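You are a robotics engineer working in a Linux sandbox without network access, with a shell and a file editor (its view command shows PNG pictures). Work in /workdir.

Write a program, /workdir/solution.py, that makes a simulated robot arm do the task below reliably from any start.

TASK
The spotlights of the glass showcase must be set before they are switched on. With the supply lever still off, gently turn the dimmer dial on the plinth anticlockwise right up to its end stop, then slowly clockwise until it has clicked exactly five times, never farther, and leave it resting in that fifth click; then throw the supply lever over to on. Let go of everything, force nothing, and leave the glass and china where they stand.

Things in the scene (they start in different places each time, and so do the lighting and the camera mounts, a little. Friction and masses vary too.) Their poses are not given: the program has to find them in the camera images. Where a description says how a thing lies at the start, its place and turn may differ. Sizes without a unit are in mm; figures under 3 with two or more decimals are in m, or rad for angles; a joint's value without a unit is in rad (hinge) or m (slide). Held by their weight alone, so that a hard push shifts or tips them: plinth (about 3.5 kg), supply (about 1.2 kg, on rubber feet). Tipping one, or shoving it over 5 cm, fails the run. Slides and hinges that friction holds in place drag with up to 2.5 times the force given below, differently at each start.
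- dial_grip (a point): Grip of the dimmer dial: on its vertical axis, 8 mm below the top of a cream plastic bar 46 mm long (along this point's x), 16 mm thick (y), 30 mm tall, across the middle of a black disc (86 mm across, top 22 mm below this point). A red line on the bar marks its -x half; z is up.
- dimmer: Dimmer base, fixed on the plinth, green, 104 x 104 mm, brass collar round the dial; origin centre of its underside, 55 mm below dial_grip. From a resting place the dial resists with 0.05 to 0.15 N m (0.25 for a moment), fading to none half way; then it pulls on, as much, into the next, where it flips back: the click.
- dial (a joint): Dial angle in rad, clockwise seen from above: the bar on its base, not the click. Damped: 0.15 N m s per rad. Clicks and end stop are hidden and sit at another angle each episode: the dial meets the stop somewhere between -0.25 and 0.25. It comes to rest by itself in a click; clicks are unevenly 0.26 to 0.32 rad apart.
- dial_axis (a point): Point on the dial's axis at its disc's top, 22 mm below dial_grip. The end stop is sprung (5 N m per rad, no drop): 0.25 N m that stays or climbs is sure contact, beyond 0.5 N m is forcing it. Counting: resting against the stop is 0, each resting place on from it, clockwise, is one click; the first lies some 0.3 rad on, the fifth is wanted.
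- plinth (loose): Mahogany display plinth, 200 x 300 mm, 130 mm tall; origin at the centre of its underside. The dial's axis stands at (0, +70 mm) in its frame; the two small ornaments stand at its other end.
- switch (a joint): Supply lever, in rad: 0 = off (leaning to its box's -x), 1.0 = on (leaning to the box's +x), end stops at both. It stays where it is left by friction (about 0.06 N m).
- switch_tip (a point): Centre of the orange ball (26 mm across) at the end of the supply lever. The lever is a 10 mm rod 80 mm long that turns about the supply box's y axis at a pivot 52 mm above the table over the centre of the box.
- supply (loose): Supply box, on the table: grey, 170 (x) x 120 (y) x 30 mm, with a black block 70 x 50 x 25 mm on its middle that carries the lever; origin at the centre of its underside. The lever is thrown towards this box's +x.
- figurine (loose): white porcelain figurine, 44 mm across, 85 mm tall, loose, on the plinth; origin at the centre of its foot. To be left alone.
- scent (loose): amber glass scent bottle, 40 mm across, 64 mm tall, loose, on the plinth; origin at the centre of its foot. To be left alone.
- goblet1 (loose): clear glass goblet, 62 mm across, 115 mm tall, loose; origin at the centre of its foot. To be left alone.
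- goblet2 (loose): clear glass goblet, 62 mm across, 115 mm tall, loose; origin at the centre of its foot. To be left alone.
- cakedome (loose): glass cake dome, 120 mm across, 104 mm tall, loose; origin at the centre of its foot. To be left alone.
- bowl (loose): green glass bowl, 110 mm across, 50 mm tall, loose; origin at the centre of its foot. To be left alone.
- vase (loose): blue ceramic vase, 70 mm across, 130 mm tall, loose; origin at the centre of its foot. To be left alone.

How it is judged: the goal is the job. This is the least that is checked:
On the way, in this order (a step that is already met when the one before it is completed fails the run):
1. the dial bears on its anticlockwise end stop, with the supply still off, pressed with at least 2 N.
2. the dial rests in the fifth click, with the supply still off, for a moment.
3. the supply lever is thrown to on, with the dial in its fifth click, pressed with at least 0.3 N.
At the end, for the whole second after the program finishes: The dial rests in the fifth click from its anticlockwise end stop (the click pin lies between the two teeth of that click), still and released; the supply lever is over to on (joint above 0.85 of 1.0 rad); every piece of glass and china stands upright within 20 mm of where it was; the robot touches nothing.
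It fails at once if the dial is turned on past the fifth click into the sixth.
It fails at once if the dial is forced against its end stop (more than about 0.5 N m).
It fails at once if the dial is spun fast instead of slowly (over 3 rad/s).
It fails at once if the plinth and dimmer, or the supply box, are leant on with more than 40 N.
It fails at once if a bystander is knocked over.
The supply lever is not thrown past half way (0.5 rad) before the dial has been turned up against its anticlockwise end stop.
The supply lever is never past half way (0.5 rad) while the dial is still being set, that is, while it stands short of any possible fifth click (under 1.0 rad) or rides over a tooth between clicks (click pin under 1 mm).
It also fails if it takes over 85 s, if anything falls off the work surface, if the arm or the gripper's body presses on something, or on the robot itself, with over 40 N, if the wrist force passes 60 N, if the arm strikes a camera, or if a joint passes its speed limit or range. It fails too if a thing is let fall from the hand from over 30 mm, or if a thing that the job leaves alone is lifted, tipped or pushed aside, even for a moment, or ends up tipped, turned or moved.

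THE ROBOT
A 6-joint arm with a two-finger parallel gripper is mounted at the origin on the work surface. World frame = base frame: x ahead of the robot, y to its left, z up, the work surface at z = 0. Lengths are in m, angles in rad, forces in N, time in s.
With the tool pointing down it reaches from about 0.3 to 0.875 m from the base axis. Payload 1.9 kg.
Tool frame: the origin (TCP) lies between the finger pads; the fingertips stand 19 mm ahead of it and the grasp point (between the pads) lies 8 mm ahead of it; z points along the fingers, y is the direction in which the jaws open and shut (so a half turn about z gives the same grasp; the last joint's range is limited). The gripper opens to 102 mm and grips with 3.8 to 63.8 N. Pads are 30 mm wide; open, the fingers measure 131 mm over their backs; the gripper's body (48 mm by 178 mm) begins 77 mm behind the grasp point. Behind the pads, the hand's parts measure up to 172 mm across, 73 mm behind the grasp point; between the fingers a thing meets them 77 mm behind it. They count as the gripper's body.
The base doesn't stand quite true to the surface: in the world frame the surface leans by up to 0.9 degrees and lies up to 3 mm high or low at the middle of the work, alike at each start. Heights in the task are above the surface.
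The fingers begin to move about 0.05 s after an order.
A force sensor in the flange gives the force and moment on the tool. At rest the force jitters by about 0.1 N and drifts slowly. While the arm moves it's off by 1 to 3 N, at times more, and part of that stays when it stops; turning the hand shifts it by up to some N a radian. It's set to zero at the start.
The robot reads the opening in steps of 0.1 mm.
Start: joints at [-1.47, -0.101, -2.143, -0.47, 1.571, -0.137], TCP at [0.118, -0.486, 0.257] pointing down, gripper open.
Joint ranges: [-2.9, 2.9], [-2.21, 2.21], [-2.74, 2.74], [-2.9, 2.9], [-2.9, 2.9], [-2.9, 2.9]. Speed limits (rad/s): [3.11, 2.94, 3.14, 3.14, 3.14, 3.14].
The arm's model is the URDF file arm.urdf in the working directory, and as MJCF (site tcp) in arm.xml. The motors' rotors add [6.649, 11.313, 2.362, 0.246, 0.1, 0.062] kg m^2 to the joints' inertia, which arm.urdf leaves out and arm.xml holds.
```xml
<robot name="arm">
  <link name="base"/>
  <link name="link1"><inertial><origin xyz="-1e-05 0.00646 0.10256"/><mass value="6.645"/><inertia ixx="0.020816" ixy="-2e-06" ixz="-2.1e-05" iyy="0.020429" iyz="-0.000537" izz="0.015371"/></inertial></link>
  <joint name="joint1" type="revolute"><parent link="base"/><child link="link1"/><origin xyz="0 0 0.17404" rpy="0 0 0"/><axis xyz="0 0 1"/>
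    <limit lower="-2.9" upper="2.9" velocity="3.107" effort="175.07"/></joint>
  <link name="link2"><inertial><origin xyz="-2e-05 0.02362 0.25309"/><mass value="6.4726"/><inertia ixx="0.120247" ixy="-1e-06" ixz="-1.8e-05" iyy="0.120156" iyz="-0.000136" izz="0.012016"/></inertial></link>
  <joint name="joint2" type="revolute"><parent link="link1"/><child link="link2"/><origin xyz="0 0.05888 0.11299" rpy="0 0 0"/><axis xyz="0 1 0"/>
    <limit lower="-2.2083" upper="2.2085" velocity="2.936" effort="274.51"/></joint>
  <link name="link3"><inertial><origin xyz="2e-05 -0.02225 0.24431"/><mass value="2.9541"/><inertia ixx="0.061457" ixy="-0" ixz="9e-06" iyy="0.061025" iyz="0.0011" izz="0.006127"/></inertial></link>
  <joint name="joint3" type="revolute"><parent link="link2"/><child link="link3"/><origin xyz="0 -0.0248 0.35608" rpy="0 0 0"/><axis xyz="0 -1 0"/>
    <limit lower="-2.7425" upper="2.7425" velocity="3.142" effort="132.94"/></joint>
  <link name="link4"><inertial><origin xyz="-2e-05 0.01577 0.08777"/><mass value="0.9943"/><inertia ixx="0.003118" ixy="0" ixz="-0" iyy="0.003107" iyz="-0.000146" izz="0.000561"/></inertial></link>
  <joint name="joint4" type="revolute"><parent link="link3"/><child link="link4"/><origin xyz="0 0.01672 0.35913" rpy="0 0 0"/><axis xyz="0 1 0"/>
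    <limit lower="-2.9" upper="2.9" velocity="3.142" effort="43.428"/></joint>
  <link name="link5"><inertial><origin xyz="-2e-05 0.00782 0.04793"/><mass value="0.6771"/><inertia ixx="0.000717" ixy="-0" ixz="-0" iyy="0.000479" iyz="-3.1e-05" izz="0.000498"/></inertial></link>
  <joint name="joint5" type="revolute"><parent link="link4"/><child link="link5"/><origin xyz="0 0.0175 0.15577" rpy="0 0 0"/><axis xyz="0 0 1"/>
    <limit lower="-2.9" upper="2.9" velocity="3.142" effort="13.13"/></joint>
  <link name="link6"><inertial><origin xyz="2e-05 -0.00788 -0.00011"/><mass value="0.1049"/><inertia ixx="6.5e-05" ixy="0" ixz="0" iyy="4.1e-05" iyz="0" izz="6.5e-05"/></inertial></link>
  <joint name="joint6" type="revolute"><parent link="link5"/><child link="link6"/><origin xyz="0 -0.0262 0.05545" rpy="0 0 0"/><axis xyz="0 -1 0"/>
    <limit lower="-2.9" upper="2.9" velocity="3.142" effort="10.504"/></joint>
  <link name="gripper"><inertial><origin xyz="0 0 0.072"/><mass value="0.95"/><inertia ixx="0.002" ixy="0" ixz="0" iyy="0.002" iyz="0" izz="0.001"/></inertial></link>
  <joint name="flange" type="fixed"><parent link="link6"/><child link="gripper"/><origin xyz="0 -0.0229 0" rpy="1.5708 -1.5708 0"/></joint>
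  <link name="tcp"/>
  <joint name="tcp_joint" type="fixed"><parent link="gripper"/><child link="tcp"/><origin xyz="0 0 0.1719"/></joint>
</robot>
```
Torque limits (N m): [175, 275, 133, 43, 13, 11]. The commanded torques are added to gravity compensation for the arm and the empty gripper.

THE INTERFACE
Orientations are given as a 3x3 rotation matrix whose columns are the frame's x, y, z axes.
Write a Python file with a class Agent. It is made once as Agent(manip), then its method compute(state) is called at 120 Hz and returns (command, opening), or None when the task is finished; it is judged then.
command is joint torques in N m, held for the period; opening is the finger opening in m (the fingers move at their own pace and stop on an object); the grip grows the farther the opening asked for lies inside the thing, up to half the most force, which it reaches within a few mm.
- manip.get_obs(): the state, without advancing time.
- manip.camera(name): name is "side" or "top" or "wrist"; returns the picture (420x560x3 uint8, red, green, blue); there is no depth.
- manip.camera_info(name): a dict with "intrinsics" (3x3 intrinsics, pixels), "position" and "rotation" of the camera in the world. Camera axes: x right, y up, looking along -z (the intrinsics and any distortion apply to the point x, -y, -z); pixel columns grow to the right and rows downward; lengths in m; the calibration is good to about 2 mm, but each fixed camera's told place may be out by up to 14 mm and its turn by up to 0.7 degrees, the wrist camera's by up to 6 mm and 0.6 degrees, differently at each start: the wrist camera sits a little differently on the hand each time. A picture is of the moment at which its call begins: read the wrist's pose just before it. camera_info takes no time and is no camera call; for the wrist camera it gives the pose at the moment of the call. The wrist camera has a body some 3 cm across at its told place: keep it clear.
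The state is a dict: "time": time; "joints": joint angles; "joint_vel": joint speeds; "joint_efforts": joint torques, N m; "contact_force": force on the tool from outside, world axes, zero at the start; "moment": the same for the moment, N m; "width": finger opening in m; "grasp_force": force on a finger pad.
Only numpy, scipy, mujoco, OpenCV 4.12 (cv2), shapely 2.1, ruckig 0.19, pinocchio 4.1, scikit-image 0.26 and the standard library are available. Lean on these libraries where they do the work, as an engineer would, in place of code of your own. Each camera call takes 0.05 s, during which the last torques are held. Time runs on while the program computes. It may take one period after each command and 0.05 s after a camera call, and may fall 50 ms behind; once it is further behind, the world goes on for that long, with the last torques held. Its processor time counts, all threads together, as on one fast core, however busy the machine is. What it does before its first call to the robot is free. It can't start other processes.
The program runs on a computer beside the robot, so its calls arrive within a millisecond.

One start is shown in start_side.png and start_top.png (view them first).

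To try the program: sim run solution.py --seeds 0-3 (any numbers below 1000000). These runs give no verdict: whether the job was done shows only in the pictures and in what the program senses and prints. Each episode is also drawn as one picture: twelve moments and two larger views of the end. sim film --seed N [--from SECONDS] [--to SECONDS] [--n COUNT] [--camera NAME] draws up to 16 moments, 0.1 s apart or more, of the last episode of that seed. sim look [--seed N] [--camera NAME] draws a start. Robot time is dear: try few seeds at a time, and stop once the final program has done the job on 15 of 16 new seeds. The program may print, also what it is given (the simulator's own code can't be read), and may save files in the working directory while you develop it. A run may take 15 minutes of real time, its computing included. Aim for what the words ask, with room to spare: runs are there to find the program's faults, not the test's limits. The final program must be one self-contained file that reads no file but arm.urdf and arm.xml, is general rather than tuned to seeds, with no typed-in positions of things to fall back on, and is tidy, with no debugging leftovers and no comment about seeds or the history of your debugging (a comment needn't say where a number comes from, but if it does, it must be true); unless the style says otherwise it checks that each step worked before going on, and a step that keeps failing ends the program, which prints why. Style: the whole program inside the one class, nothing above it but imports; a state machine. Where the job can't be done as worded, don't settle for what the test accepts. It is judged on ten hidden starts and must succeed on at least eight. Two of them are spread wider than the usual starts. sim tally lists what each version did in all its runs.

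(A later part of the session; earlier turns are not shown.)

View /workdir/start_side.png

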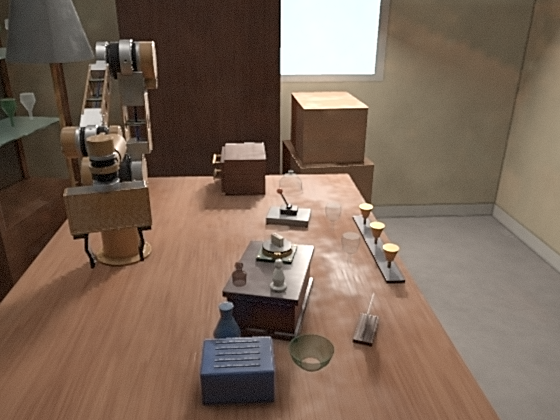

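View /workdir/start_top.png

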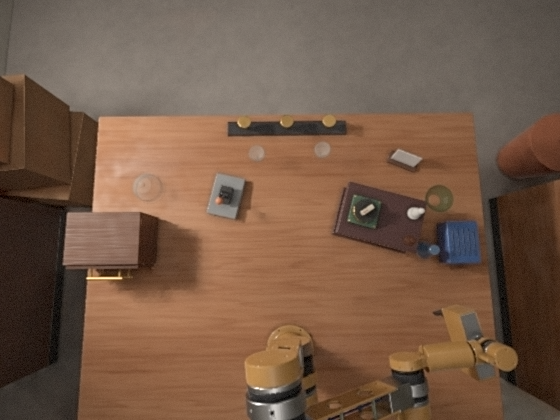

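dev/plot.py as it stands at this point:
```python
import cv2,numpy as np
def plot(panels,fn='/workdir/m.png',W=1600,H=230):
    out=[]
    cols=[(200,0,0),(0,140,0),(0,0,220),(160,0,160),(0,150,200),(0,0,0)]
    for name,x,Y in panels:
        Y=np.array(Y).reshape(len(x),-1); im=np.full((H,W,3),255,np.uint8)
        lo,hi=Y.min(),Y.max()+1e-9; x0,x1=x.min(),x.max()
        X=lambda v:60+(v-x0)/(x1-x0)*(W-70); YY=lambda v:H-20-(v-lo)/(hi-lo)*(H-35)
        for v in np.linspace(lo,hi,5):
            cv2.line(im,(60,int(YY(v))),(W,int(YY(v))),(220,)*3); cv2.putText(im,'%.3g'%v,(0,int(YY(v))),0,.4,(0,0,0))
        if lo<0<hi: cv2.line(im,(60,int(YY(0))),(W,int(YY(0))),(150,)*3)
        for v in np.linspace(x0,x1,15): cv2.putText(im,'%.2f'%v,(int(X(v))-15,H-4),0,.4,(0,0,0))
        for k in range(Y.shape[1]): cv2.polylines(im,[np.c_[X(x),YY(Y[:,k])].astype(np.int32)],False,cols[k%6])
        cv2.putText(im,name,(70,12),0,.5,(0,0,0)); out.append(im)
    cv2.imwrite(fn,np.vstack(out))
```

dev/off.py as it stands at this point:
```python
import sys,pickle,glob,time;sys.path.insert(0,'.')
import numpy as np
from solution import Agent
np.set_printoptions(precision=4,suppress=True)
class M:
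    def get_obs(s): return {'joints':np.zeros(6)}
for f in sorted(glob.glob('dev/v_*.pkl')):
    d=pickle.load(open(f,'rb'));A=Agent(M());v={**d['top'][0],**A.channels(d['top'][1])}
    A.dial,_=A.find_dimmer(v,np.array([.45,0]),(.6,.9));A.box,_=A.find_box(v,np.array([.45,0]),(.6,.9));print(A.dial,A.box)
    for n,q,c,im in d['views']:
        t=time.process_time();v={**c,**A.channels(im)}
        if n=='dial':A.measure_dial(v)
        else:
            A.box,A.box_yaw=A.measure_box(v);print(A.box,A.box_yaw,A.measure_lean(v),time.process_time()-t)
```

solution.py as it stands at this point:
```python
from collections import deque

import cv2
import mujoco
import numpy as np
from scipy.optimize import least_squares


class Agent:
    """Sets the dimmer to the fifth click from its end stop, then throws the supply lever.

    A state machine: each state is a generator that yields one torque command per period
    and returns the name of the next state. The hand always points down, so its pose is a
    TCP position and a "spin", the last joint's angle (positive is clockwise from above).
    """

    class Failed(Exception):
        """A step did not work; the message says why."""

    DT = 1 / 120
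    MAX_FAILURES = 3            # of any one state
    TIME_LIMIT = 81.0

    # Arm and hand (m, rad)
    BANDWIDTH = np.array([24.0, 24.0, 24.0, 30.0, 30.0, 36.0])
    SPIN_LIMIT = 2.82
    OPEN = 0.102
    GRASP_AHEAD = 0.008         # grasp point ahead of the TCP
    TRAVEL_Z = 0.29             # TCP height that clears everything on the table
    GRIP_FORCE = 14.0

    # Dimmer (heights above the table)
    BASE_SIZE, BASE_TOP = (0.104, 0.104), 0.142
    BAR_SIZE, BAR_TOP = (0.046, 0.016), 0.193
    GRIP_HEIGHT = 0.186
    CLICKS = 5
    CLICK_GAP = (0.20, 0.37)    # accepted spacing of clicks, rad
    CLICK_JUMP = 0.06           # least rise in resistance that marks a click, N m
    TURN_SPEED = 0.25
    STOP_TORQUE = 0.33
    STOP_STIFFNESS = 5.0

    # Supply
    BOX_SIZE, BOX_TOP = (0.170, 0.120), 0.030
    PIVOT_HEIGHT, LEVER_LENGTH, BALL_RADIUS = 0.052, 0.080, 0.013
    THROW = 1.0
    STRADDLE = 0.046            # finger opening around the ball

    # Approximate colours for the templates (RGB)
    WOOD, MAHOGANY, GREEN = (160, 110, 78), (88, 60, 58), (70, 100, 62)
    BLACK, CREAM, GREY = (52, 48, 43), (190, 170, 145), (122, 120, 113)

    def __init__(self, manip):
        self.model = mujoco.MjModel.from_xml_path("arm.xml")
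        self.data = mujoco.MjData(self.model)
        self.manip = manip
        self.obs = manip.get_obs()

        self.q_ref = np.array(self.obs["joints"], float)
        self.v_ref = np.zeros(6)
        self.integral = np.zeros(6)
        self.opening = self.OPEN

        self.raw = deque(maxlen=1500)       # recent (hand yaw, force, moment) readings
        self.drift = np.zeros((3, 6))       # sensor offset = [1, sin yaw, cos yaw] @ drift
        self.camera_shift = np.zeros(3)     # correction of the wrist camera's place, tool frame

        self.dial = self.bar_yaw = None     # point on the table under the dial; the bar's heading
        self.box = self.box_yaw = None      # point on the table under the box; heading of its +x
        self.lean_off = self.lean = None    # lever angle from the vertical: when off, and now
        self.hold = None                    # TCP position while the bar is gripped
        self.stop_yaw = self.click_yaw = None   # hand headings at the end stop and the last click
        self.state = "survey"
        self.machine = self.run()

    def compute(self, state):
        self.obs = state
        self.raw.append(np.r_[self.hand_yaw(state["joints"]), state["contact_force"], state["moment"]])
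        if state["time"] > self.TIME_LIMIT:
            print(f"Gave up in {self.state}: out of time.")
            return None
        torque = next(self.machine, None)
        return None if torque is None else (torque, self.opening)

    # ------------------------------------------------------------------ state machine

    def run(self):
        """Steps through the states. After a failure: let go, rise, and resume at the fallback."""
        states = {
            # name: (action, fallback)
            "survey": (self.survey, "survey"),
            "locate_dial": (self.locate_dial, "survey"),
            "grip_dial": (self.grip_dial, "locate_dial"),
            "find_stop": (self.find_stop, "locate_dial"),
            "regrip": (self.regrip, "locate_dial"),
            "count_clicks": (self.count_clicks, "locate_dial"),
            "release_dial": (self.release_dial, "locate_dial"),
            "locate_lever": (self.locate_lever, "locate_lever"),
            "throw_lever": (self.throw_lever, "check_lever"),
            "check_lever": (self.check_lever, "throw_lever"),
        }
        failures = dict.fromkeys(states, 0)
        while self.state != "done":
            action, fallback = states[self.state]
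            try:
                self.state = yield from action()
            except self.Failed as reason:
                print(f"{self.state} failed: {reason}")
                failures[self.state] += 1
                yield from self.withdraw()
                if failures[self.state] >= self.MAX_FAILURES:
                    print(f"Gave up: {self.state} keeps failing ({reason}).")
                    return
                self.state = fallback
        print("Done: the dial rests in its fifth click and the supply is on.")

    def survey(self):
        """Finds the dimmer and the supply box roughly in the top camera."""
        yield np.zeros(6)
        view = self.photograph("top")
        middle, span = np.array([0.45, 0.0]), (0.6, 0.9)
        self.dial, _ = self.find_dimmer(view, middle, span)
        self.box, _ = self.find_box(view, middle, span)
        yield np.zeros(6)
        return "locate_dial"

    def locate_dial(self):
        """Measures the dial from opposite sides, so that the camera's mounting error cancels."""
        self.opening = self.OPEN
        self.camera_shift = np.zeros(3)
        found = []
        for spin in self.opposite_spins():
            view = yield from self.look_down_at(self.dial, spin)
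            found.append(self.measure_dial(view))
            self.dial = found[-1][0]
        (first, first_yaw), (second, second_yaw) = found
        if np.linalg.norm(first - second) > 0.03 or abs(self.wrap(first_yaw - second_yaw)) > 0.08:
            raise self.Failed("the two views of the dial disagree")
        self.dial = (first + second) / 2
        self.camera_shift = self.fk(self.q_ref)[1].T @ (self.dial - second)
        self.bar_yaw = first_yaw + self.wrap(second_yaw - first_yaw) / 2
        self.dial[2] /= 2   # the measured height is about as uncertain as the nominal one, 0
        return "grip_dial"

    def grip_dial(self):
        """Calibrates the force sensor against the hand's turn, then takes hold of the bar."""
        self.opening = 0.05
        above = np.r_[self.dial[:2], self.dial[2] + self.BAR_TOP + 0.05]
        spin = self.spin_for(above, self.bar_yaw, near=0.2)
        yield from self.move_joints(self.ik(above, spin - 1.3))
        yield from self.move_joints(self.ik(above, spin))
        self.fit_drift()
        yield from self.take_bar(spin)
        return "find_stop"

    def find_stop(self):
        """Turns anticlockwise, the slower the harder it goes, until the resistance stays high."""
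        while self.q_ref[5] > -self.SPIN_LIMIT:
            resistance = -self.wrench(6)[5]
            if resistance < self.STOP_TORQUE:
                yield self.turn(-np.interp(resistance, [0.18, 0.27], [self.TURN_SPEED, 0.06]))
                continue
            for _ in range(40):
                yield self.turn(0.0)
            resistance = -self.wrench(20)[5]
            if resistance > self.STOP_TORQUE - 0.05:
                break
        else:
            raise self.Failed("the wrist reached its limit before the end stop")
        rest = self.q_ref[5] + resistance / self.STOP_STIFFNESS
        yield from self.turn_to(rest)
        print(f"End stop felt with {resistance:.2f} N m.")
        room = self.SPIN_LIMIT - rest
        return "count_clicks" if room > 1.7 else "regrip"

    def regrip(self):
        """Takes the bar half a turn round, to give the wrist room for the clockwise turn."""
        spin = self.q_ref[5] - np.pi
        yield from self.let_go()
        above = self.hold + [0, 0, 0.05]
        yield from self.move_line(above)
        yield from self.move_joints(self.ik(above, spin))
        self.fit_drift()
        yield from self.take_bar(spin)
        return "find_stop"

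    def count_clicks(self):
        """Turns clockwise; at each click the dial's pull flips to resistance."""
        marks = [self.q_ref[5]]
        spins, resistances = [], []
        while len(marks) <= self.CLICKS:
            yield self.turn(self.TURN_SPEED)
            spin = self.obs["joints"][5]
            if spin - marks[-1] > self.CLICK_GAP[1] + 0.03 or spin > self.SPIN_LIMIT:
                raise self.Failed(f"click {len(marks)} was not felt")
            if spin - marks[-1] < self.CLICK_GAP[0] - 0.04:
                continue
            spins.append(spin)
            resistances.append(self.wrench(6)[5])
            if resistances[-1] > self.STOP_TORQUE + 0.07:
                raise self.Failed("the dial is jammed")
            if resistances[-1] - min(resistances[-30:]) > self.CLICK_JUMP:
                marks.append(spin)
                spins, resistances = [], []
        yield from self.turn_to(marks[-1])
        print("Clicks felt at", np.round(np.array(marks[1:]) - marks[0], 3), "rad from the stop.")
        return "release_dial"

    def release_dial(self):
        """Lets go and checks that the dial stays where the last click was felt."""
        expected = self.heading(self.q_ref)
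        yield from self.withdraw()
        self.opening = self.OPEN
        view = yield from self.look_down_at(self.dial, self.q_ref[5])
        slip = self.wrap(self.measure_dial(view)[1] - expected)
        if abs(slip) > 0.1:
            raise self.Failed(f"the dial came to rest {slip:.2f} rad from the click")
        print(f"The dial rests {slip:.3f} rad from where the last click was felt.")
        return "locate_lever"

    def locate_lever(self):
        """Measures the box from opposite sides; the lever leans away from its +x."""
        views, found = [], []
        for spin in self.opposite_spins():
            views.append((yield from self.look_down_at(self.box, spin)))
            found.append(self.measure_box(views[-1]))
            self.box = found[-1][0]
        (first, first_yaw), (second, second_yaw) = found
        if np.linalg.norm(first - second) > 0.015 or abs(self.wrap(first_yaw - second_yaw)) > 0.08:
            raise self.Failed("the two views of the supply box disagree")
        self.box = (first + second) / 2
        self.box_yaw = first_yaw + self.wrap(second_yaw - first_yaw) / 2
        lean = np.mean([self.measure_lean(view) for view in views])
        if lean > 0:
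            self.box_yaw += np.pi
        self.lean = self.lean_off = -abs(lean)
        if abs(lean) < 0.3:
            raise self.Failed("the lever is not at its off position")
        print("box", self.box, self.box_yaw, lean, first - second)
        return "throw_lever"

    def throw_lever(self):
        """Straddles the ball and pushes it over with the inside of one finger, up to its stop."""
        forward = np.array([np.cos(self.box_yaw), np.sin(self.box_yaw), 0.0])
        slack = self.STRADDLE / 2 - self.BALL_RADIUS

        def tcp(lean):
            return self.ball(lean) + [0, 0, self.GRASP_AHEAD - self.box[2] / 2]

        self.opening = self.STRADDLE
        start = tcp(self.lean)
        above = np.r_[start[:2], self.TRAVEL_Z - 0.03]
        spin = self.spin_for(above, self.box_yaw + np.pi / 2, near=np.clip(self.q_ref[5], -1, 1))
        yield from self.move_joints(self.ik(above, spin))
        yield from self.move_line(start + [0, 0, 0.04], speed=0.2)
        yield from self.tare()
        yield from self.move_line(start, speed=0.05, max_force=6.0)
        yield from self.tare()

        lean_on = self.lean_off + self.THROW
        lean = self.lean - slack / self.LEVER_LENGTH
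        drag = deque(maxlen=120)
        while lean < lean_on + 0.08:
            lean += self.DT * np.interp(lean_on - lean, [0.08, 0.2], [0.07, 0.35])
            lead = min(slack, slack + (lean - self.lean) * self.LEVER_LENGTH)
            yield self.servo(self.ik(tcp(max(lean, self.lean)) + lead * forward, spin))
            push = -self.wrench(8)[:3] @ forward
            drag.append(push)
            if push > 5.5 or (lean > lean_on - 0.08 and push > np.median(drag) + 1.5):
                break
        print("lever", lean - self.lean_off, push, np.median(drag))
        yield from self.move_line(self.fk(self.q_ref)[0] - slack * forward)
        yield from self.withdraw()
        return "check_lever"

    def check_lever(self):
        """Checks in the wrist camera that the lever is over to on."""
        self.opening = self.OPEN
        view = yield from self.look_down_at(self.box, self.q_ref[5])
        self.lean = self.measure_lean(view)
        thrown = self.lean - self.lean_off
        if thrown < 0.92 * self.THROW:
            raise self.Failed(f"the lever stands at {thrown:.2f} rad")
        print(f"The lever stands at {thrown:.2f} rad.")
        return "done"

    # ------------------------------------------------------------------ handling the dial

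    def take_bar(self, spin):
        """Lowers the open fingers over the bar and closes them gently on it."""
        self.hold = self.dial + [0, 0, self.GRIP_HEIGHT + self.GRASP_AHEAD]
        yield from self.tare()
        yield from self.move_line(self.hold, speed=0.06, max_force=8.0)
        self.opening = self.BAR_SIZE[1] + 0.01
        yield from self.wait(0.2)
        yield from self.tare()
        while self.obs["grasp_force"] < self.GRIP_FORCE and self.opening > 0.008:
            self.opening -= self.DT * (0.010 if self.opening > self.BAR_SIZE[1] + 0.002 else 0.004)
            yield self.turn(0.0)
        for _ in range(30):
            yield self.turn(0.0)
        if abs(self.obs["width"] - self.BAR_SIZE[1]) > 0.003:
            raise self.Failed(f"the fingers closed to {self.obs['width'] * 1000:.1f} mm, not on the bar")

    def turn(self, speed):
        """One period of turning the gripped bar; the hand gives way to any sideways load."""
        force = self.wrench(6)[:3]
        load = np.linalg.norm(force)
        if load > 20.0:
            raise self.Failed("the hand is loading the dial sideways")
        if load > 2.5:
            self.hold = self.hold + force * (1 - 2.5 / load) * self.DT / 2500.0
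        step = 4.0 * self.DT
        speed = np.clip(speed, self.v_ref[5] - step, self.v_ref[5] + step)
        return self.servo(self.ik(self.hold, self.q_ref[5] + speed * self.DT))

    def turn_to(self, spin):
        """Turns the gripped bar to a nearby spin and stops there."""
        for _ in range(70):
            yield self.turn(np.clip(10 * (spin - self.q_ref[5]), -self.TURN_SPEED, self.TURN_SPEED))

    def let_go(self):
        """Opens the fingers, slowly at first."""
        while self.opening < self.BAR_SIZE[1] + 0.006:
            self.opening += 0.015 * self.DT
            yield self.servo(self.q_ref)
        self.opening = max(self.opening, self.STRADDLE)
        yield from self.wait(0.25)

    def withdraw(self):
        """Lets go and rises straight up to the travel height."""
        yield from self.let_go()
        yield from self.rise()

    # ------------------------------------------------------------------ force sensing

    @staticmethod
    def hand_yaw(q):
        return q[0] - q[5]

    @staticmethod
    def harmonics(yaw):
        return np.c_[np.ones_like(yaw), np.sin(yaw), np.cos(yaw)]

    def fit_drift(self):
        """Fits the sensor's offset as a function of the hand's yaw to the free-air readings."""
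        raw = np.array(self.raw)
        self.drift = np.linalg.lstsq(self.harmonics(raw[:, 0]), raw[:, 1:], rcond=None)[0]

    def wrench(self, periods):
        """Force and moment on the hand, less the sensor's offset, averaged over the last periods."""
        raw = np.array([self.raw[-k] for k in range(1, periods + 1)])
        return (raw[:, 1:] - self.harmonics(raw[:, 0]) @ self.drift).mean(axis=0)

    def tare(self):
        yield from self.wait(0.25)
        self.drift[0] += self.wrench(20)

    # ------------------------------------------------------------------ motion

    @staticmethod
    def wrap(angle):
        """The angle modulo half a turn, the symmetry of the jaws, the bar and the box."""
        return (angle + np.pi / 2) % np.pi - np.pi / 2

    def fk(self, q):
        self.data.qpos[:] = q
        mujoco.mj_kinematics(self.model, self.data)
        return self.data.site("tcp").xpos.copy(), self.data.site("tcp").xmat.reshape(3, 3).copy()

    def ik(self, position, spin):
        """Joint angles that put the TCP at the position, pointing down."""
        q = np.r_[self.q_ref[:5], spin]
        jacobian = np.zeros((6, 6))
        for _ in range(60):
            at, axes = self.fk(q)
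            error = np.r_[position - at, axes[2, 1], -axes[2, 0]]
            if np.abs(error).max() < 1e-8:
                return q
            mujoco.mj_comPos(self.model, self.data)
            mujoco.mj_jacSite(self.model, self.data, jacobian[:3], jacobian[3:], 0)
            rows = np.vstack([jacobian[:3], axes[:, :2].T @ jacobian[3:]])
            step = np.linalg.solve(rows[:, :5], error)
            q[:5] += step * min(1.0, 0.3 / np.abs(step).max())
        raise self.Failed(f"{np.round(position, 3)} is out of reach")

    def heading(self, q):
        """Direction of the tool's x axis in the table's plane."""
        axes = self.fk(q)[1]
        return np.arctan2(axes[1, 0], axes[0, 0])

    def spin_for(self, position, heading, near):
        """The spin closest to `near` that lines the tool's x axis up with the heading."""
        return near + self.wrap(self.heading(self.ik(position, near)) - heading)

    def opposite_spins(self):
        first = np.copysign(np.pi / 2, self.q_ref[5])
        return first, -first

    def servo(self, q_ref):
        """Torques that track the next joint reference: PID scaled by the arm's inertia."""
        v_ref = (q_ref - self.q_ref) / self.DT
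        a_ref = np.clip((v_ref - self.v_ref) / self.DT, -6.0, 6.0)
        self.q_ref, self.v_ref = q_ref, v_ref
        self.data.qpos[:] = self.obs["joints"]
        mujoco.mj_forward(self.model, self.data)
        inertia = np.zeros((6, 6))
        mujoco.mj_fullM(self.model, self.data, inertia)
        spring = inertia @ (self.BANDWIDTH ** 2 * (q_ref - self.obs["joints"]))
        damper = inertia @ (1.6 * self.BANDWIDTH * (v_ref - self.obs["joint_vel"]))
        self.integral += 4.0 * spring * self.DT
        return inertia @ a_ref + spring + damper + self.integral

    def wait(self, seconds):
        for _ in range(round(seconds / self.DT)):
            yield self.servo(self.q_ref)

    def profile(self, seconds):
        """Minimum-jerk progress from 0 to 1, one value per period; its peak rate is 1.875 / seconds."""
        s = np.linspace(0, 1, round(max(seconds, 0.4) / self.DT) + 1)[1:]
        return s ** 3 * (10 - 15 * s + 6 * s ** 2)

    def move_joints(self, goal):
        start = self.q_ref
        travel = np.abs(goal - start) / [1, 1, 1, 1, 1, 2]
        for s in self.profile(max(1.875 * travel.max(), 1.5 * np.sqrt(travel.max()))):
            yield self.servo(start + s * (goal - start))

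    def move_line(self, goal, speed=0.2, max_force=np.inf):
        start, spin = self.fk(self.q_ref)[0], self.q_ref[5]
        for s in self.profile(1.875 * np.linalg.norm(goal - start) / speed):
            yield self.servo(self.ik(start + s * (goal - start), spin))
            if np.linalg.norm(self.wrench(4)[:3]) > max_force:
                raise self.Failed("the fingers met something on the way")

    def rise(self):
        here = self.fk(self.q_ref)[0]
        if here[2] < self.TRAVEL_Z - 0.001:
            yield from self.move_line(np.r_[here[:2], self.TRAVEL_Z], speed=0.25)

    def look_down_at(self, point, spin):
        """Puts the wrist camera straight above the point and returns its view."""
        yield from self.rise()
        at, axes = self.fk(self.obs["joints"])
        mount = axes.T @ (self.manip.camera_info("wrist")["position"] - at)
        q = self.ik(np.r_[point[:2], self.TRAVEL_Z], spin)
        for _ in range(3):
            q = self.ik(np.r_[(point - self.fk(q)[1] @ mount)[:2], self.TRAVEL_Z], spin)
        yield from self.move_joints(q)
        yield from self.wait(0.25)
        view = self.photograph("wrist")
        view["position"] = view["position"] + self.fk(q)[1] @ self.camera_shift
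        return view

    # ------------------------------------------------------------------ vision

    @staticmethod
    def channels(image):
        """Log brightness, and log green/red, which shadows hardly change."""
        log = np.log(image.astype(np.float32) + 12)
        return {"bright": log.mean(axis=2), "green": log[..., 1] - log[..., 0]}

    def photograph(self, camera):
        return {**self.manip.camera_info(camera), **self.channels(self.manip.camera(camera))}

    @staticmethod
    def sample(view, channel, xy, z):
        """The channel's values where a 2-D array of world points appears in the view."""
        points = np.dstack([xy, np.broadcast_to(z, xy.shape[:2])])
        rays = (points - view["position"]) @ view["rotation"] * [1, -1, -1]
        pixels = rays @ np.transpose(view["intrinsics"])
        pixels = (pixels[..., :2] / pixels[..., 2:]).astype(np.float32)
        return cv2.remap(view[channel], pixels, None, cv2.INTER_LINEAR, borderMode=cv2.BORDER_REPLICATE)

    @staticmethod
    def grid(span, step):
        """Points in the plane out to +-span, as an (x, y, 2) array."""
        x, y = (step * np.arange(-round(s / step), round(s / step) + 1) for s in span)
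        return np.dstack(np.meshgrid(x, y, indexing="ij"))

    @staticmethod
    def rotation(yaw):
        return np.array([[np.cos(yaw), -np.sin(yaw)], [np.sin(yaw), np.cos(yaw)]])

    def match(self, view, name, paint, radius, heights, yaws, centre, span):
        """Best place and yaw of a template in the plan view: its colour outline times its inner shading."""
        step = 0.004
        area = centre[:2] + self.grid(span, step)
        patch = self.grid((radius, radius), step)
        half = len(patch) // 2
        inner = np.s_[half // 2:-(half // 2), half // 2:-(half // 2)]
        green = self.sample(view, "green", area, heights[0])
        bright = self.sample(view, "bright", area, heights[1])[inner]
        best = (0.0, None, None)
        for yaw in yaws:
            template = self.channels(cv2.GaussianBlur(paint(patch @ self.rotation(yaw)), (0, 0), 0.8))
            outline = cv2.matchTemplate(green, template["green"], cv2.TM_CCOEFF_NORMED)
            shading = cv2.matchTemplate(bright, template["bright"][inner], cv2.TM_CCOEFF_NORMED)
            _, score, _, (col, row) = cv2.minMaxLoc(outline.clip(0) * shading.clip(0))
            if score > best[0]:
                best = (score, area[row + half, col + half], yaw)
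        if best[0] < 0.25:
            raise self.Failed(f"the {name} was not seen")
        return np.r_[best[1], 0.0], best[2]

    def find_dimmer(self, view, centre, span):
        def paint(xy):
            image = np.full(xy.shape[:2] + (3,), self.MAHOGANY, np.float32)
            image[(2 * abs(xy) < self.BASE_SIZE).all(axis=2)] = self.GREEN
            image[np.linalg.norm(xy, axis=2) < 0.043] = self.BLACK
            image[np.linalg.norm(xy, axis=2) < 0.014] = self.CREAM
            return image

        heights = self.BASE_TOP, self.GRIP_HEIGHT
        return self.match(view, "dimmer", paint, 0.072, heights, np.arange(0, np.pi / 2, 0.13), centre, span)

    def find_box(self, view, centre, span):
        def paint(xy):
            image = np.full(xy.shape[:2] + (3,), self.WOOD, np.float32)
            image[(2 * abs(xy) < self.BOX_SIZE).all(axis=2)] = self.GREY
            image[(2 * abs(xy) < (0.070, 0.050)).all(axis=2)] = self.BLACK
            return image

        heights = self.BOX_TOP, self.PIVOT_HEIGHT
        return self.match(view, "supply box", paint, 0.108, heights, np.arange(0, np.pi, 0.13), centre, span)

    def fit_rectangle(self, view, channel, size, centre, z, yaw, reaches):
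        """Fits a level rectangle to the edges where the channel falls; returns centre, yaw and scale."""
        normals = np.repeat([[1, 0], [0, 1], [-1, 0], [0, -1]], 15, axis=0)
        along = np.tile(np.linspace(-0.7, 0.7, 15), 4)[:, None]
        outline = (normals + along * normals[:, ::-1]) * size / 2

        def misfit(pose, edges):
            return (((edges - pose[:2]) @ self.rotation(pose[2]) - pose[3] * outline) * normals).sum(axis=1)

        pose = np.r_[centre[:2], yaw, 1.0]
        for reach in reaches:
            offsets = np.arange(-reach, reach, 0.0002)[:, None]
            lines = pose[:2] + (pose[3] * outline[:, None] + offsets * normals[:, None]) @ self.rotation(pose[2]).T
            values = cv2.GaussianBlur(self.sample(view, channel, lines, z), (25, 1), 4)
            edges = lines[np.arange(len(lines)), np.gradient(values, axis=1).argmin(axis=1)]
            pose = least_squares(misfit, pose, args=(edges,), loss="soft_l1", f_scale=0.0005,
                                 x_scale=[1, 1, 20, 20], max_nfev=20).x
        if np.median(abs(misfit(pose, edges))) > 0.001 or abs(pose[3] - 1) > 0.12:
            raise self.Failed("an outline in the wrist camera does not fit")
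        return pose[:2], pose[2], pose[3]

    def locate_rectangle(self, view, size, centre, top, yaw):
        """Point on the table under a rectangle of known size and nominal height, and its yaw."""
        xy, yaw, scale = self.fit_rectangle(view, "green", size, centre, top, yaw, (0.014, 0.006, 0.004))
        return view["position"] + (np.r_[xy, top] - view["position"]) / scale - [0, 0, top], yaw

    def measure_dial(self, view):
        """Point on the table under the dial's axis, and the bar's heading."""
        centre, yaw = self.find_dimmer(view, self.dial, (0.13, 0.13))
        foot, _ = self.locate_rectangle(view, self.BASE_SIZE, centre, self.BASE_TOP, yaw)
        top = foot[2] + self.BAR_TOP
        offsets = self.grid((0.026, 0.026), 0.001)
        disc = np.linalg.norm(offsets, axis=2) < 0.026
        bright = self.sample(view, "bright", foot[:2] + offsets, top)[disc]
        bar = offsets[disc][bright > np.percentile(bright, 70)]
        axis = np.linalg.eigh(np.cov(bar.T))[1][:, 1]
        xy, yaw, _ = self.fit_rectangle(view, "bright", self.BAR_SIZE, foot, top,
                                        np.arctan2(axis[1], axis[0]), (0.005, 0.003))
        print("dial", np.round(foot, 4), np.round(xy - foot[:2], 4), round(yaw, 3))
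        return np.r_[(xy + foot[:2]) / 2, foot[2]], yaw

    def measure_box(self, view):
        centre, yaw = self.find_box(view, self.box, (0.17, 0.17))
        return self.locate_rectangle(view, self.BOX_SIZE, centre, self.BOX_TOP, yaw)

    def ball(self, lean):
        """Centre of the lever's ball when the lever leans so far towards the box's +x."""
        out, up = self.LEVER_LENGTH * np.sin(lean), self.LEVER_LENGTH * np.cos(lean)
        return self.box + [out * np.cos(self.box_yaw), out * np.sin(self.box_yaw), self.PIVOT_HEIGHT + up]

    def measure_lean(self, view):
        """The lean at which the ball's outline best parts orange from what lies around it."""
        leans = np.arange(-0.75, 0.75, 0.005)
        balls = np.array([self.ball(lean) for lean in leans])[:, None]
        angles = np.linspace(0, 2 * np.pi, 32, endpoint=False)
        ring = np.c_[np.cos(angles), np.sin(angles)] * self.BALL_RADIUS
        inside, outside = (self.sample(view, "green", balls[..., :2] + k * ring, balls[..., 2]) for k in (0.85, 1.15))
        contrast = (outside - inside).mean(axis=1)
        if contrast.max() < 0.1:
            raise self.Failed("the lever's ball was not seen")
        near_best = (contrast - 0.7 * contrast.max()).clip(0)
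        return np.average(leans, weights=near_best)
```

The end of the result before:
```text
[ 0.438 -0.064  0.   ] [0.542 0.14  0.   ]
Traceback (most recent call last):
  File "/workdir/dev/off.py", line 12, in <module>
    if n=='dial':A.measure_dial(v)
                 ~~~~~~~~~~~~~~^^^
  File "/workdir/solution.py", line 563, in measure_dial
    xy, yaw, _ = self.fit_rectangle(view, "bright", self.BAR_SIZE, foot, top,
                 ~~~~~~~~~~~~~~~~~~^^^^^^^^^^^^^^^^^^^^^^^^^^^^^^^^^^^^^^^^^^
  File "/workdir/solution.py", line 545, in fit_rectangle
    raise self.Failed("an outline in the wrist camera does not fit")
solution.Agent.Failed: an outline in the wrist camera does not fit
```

```bash
cd /workdir; wc -l solution.py; cat > dev/off.py <<'E'
import sys,pickle,glob,time;sys.path.insert(0,'.')
import numpy as np
src=open('solution.py').read().replace('            raise self.Failed("an outline in the wrist camera does not fit")','            pass\n        print("   fit",size,pose[3],np.median(abs(misfit(pose, edges))))')
exec(src)
np.set_printoptions(precision=4,suppress=True)
class M:
    def get_obs(s): return {'joints':np.zeros(6)}
for f in sorted(glob.glob('dev/v_*.pkl')):
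    d=pickle.load(open(f,'rb'));A=Agent(M());v={**d['top'][0],**A.channels(d['top'][1])}
    A.dial,_=A.find_dimmer(v,np.array([.45,0]),(.6,.9));A.box,_=A.find_box(v,np.array([.45,0]),(.6,.9));print(A.dial,A.box)
    for n,q,c,im in d['views']:
        t=time.process_time();v={**c,**A.channels(im)}
        if n=='dial':A.measure_dial(v)
        else:
            A.box,A.box_yaw=A.measure_box(v);print(A.box,A.box_yaw,A.measure_lean(v),time.process_time()-t)
E
python dev/off.py
```

```text
588 solution.py
[ 0.438 -0.064  0.   ] [0.542 0.14  0.   ]
   fit (0.104, 0.104) 0.9975146347605565 1.5433190365753136e-05
   fit (0.046, 0.016) 0.9921328857452566 0.0010240143563696518
dial [ 0.4436 -0.0616 -0.0007] [0.0005 0.0022] 2.616
   fit (0.104, 0.104) 0.9963259364408122 1.8756098290249185e-05
   fit (0.046, 0.016) 1.0218268351583901 0.0004430260611057741
dial [ 0.4454 -0.069  -0.0011] [0.001  0.0005] 2.608
   fit (0.104, 0.104) 0.9952049812213766 1.8649069970583937e-05
   fit (0.046, 0.016) 0.9871414879532217 0.0012130891532324594
dial [ 0.438  -0.0711 -0.0014] [-0.0009 -0.0012] 2.642
   fit (0.17, 0.12) 0.9771485624429336 0.00034826961896475966
[ 0.5451  0.1409 -0.0091] 2.325706121716644 0.5308110875389541 0.19956469999999982
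   fit (0.17, 0.12) 0.9767884341154977 0.0004003695110800856
[ 0.5505  0.1445 -0.0093] 2.3237862128087228 0.5340543235886502 0.23290617400000002
   fit (0.17, 0.12) 0.9773771753877427 0.0003898919407343479
[ 0.5469  0.1499 -0.0091] 2.3257166791673423 0.5083875839265699 0.23254568899999972
[0.45  0.312 0.   ] [ 0.658 -0.1    0.   ]
   fit (0.104, 0.104) 1.0110018522151283 2.1919068033539324e-05
   fit (0.046, 0.016) 1.041708800619902 0.00019095514451204342
dial [0.4563 0.3184 0.0033] [-0.0016  0.0023] 2.133
   fit (0.104, 0.104) 1.0091319087243515 3.0384733714736156e-05
   fit (0.046, 0.016) 0.9882211148080562 5.080054945447773e-05
dial [0.4567 0.3172 0.0027] [-0.0003  0.0007] 2.128
   fit (0.104, 0.104) 1.007632147192257 0.00018552585337182
   fit (0.046, 0.016) 1.047003334656758 0.00022321787623381419
dial [0.4555 0.3169 0.0023] [ 0.0002 -0.0014] 2.137
   fit (0.17, 0.12) 1.007977168023034 0.00020447524984724963
[ 0.6569 -0.0939  0.0031] 2.846543257259196 0.5259463094645146 0.22706094600000082
   fit (0.17, 0.12) 1.0083189602337022 0.00023114844015937122
[ 0.6567 -0.0947  0.0032] 2.8431727097543424 0.5174422309448994 0.2282162449999996
   fit (0.17, 0.12) 1.0084856896212262 0.00019136628978660974
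[ 0.6575 -0.0949  0.0033] 2.846282445122108 0.5151407159184801 0.2284082130000007
[0.606 0.152 0.   ] [ 0.494 -0.284  0.   ]
   fit (0.104, 0.104) 0.9861502912374807 0.00019224106494929866
   fit (0.046, 0.016) 1.03594442056139 0.0004000414261856088
dial [ 0.616   0.1533 -0.0042] [-0.0008  0.0024] 2.373
   fit (0.104, 0.104) 0.9839411524906828 0.0001815911035956408
   fit (0.046, 0.016) 1.0038689240037162 0.0011357602630759243
dial [ 0.6185  0.1529 -0.0049] [0.0012 0.0014] 2.363
   fit (0.104, 0.104) 0.9837284550643275 0.00013926529759508352
   fit (0.046, 0.016) 1.024080599645926 0.0006104272999111647
dial [ 0.6181  0.1503 -0.0049] [-0.0005 -0.0008] 2.369
   fit (0.17, 0.12) 0.9823537391761376 0.0002017800376447748
[ 0.5081 -0.2895 -0.007 ] 2.5501990814692492 0.5263848592309158 0.23742335400000059
   fit (0.17, 0.12) 0.9807208130911507 0.00020496506216712007
[ 0.5089 -0.2878 -0.0077] 2.547687565934171 0.5325527258011709 0.20946921100000004
   fit (0.17, 0.12) 0.9830732232935385 0.00018347315629686084
[ 0.5075 -0.2871 -0.0067] 2.548737289379671 0.5183262520802261 0.1993691919999998
```

```bash
cd /workdir; sed -i 's/np.median(abs(misfit(pose, edges))) > 0.001 /np.median(abs(misfit(pose, edges))) > 0.0015 /' solution.py
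cat > dev/tail.py <<'E'

import pickle as _pk
_Base = Agent
class Agent(_Base):
    def __init__(s, m):
        super().__init__(m); s._L=[]; s._V=[]; s._S=None
    def photograph(s, c):
        i=s.manip.camera_info(c); im=s.manip.camera(c); s._V.append((s.state,i,im))
        return {**i, **s.channels(im)}
    def compute(s, st):
        r=super().compute(st)
        if s.state!=s._S: s._S=s.state; print('  t=%.1f'%st['time'],s.state)
        if r is not None:
            s._L.append((s.state,np.r_[st['time'],st['joints'],s.q_ref,s.wrench(1),r[0],st['width'],st['grasp_force'],r[1],s.hold if s.hold is not None else np.zeros(3)]))
        else:
            _pk.dump(dict(S=np.array([l[0] for l in s._L]),L=np.array([l[1] for l in s._L]),V=s._V,box=s.box,yaw=s.box_yaw),open('dev/log/r_%d_%d.pkl'%(s.dial[0]*1000,s.dial[1]*1000),'wb'))
        return r
E
cat > dev/show.py <<'E'
import sys,pickle,glob,os;sys.path.insert(0,'dev')
from plot import *
from scipy.ndimage import uniform_filter1d as uf
f=sorted(glob.glob('dev/log/*.pkl'),key=os.path.getmtime)[int(sys.argv[1])];print(f)
d=pickle.load(open(f,'rb'));S,L=d['S'],d['L']
a=np.isin(S,['grip_dial','find_stop','count_clicks','release_dial']);D=L[a];t=D[:,0]
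b=np.isin(S,['find_stop','count_clicks']);E=L[b];T=L[S=='throw_lever']
P=[('Mz',t,uf(D[:,18],4)),('Mz vs q6',E[:,6],uf(E[:,18],6)),('F',t,uf(D[:,13:16],6,axis=0)),('grip',t,D[:,26])]
if len(E):P+=[('hold mm',E[:,0],(E[:,28:31]-E[0,28:31])*1e3)]
if len(T):
    c,s=np.cos(d['yaw']),np.sin(d['yaw']);P+=[('lever F',T[:,0],uf(T[:,13:16],8,axis=0)@np.array([[c,-s,0],[s,c,0],[0,0,1]]))]
plot([p for p in P if len(p[1])])
E
mkdir -p dev/log; cat solution.py dev/tail.py > dev/run.py; sim run dev/run.py --seeds 5; python dev/show.py -1
```

View /workdir/m.png

```text
seed 5: ran (44.27 s, 0.14 s of it while the program computed)
  peaks (forces smoothed over 0.04 s; joint_speed as a share of its limit): {'wrist_N': 7.17, 'joint_speed': 0.64}
  printed:
      t=0.0 survey
      t=0.2 locate_dial
    dial [ 0.444  -0.0633 -0.0015] [-0.0003  0.0006] 2.621
    dial [ 0.4387 -0.0703 -0.0016] [-0.0003  0.0005] 2.62
      t=5.9 grip_dial
      t=13.6 find_stop
    End stop felt with 0.33 N m.
      t=17.8 count_clicks
    Clicks felt at [0.339 0.656 0.95  1.22  1.496] rad from the stop.
      t=24.4 release_dial
    dial [ 0.4415 -0.0665 -0.0014] [-0.0004  0.0007] 1.78
    The dial rests 0.002 rad from where the last click was felt.
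      t=26.7 locate_lever
    box [ 0.54611166  0.14548679 -0.00958209] 5.468303450993033 0.5262650554938412 [ 0.00126153 -0.00110938  0.00045663]
      t=31.2 throw_lever
    lever 1.0196876631305347 3.1557467446590906 1.6356809428264807
      t=41.9 check_lever
    The lever stands at 1.00 rad.
    Done: the dial rests in its fifth click and the supply is on.
      t=42.9 done
seed 5 drawn, picture: /workdir/pics/film_5_5.png
1 run
dev/log/r_441_-66.pkl
```

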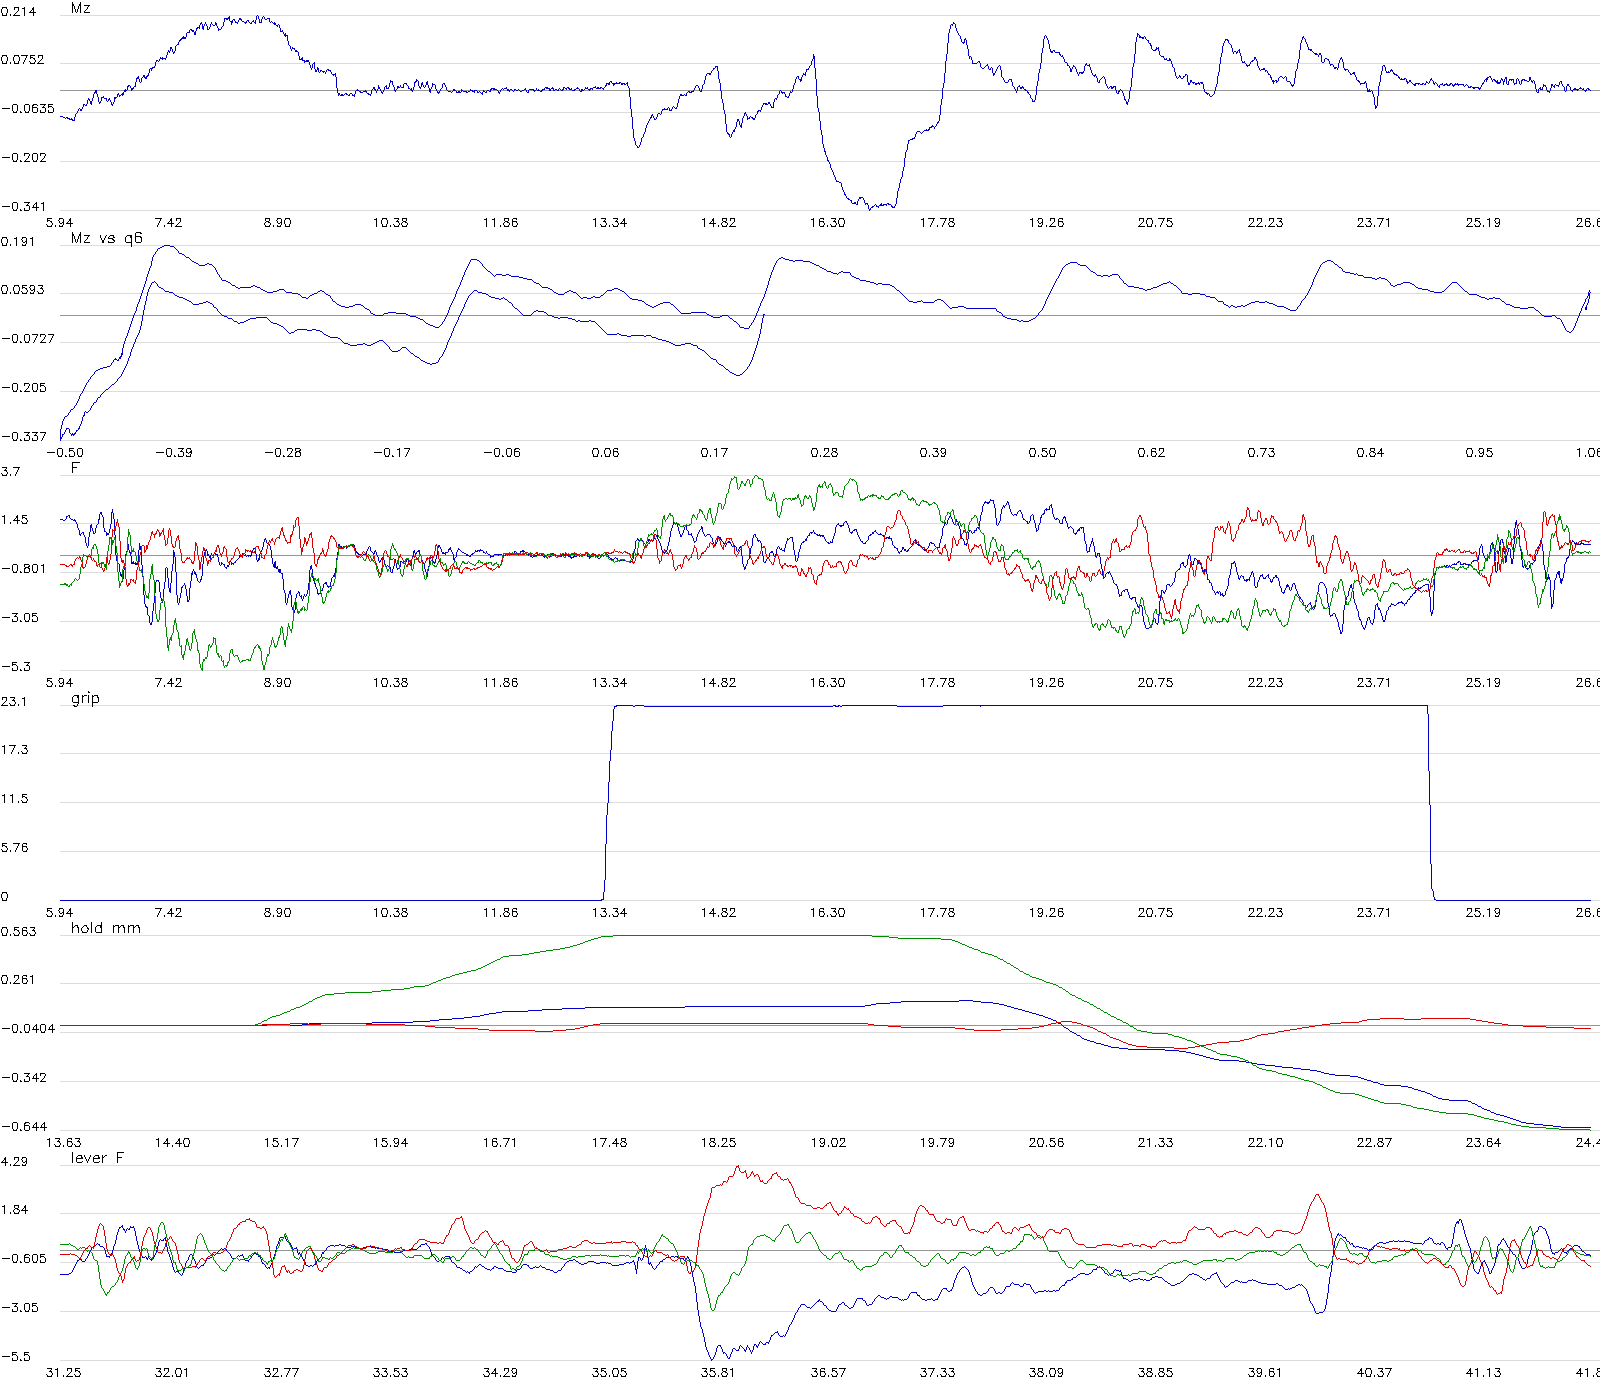

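View /workdir/pics/film_5_5.png

```bash
cd /workdir; python - <<'E'
import pickle,numpy as np
np.set_printoptions(precision=4,suppress=True)
d=pickle.load(open('dev/log/r_441_-66.pkl','rb'));L=d['L']
print(L[(L[:,0]>13.1)&(L[:,0]<13.6)][::5][:,[0,25,26,27]])
E
grep -n "def throw_lever" -A40 solution.py | head -50; sim film --seed 5 --from 34 --to 41 --n 8 --camera wrist
```

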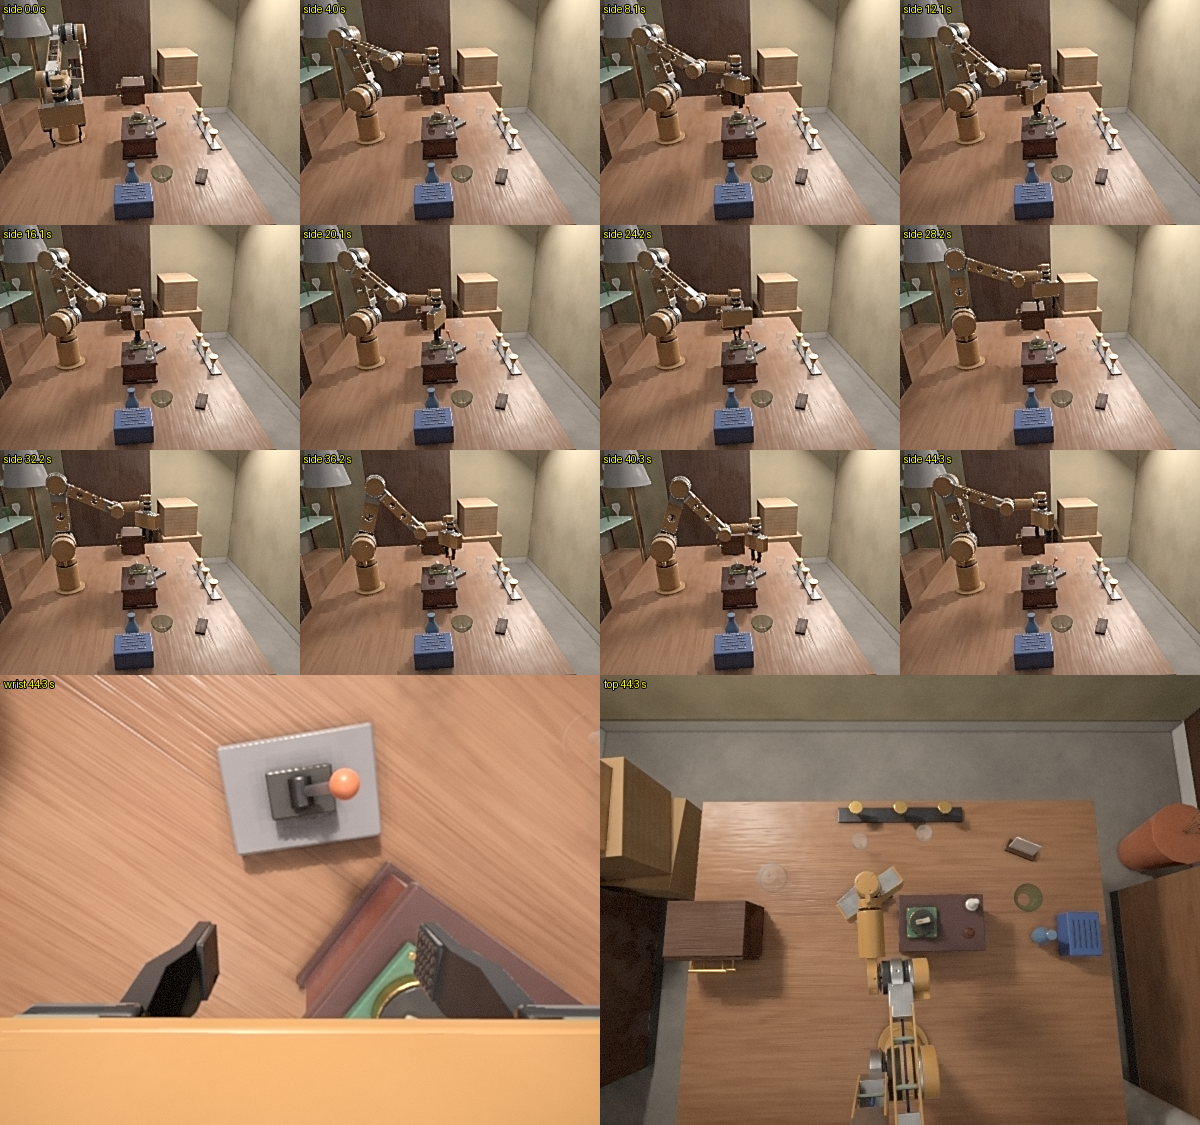

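```text
[[13.1083  0.0169  0.      0.0164]
 [13.15    0.0167  0.      0.0163]
 [13.1917  0.0165  0.      0.0161]
 [13.2333  0.0164  0.      0.0159]
 [13.275   0.0162  0.      0.0158]
 [13.3167  0.0161  1.5238  0.0156]
 [13.3583  0.016  10.7468  0.0154]
 [13.4     0.016  17.0463  0.0154]
 [13.4417  0.0159 22.3709  0.0154]
 [13.4833  0.0159 22.9538  0.0154]
 [13.525   0.0159 22.9684  0.0154]
 [13.5667  0.0159 22.9709  0.0154]]
242:    def throw_lever(self):
243-        """Straddles the ball and pushes it over with the inside of one finger, up to its stop."""
244-        forward = np.array([np.cos(self.box_yaw), np.sin(self.box_yaw), 0.0])
245-        slack = self.STRADDLE / 2 - self.BALL_RADIUS
246-
247-        def tcp(lean):
248-            return self.ball(lean) + [0, 0, self.GRASP_AHEAD - self.box[2] / 2]
249-
250-        self.opening = self.STRADDLE
251-        start = tcp(self.lean)
252-        above = np.r_[start[:2], self.TRAVEL_Z - 0.03]
253-        spin = self.spin_for(above, self.box_yaw + np.pi / 2, near=np.clip(self.q_ref[5], -1, 1))
254-        yield from self.move_joints(self.ik(above, spin))
255-        yield from self.move_line(start + [0, 0, 0.04], speed=0.2)
256-        yield from self.tare()
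257-        yield from self.move_line(start, speed=0.05, max_force=6.0)
258-        yield from self.tare()
259-
260-        lean_on = self.lean_off + self.THROW
261-        lean = self.lean - slack / self.LEVER_LENGTH
262-        drag = deque(maxlen=120)
263-        while lean < lean_on + 0.08:
264-            lean += self.DT * np.interp(lean_on - lean, [0.08, 0.2], [0.07, 0.35])
265-            lead = min(slack, slack + (lean - self.lean) * self.LEVER_LENGTH)
266-            yield self.servo(self.ik(tcp(max(lean, self.lean)) + lead * forward, spin))
267-            push = -self.wrench(8)[:3] @ forward
268-            drag.append(push)
269-            if push > 5.5 or (lean > lean_on - 0.08 and push > np.median(drag) + 1.5):
270-                break
271-        print("lever", lean - self.lean_off, push, np.median(drag))
272-        yield from self.move_line(self.fk(self.q_ref)[0] - slack * forward)
273-        yield from self.withdraw()
274-        return "check_lever"
275-
276-    def check_lever(self):
277-        """Checks in the wrist camera that the lever is over to on."""
278-        self.opening = self.OPEN
279-        view = yield from self.look_down_at(self.box, self.q_ref[5])
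280-        self.lean = self.measure_lean(view)
281-        thrown = self.lean - self.lean_off
282-        if thrown < 0.92 * self.THROW:
picture: /workdir/pics/part_0_5.png
```

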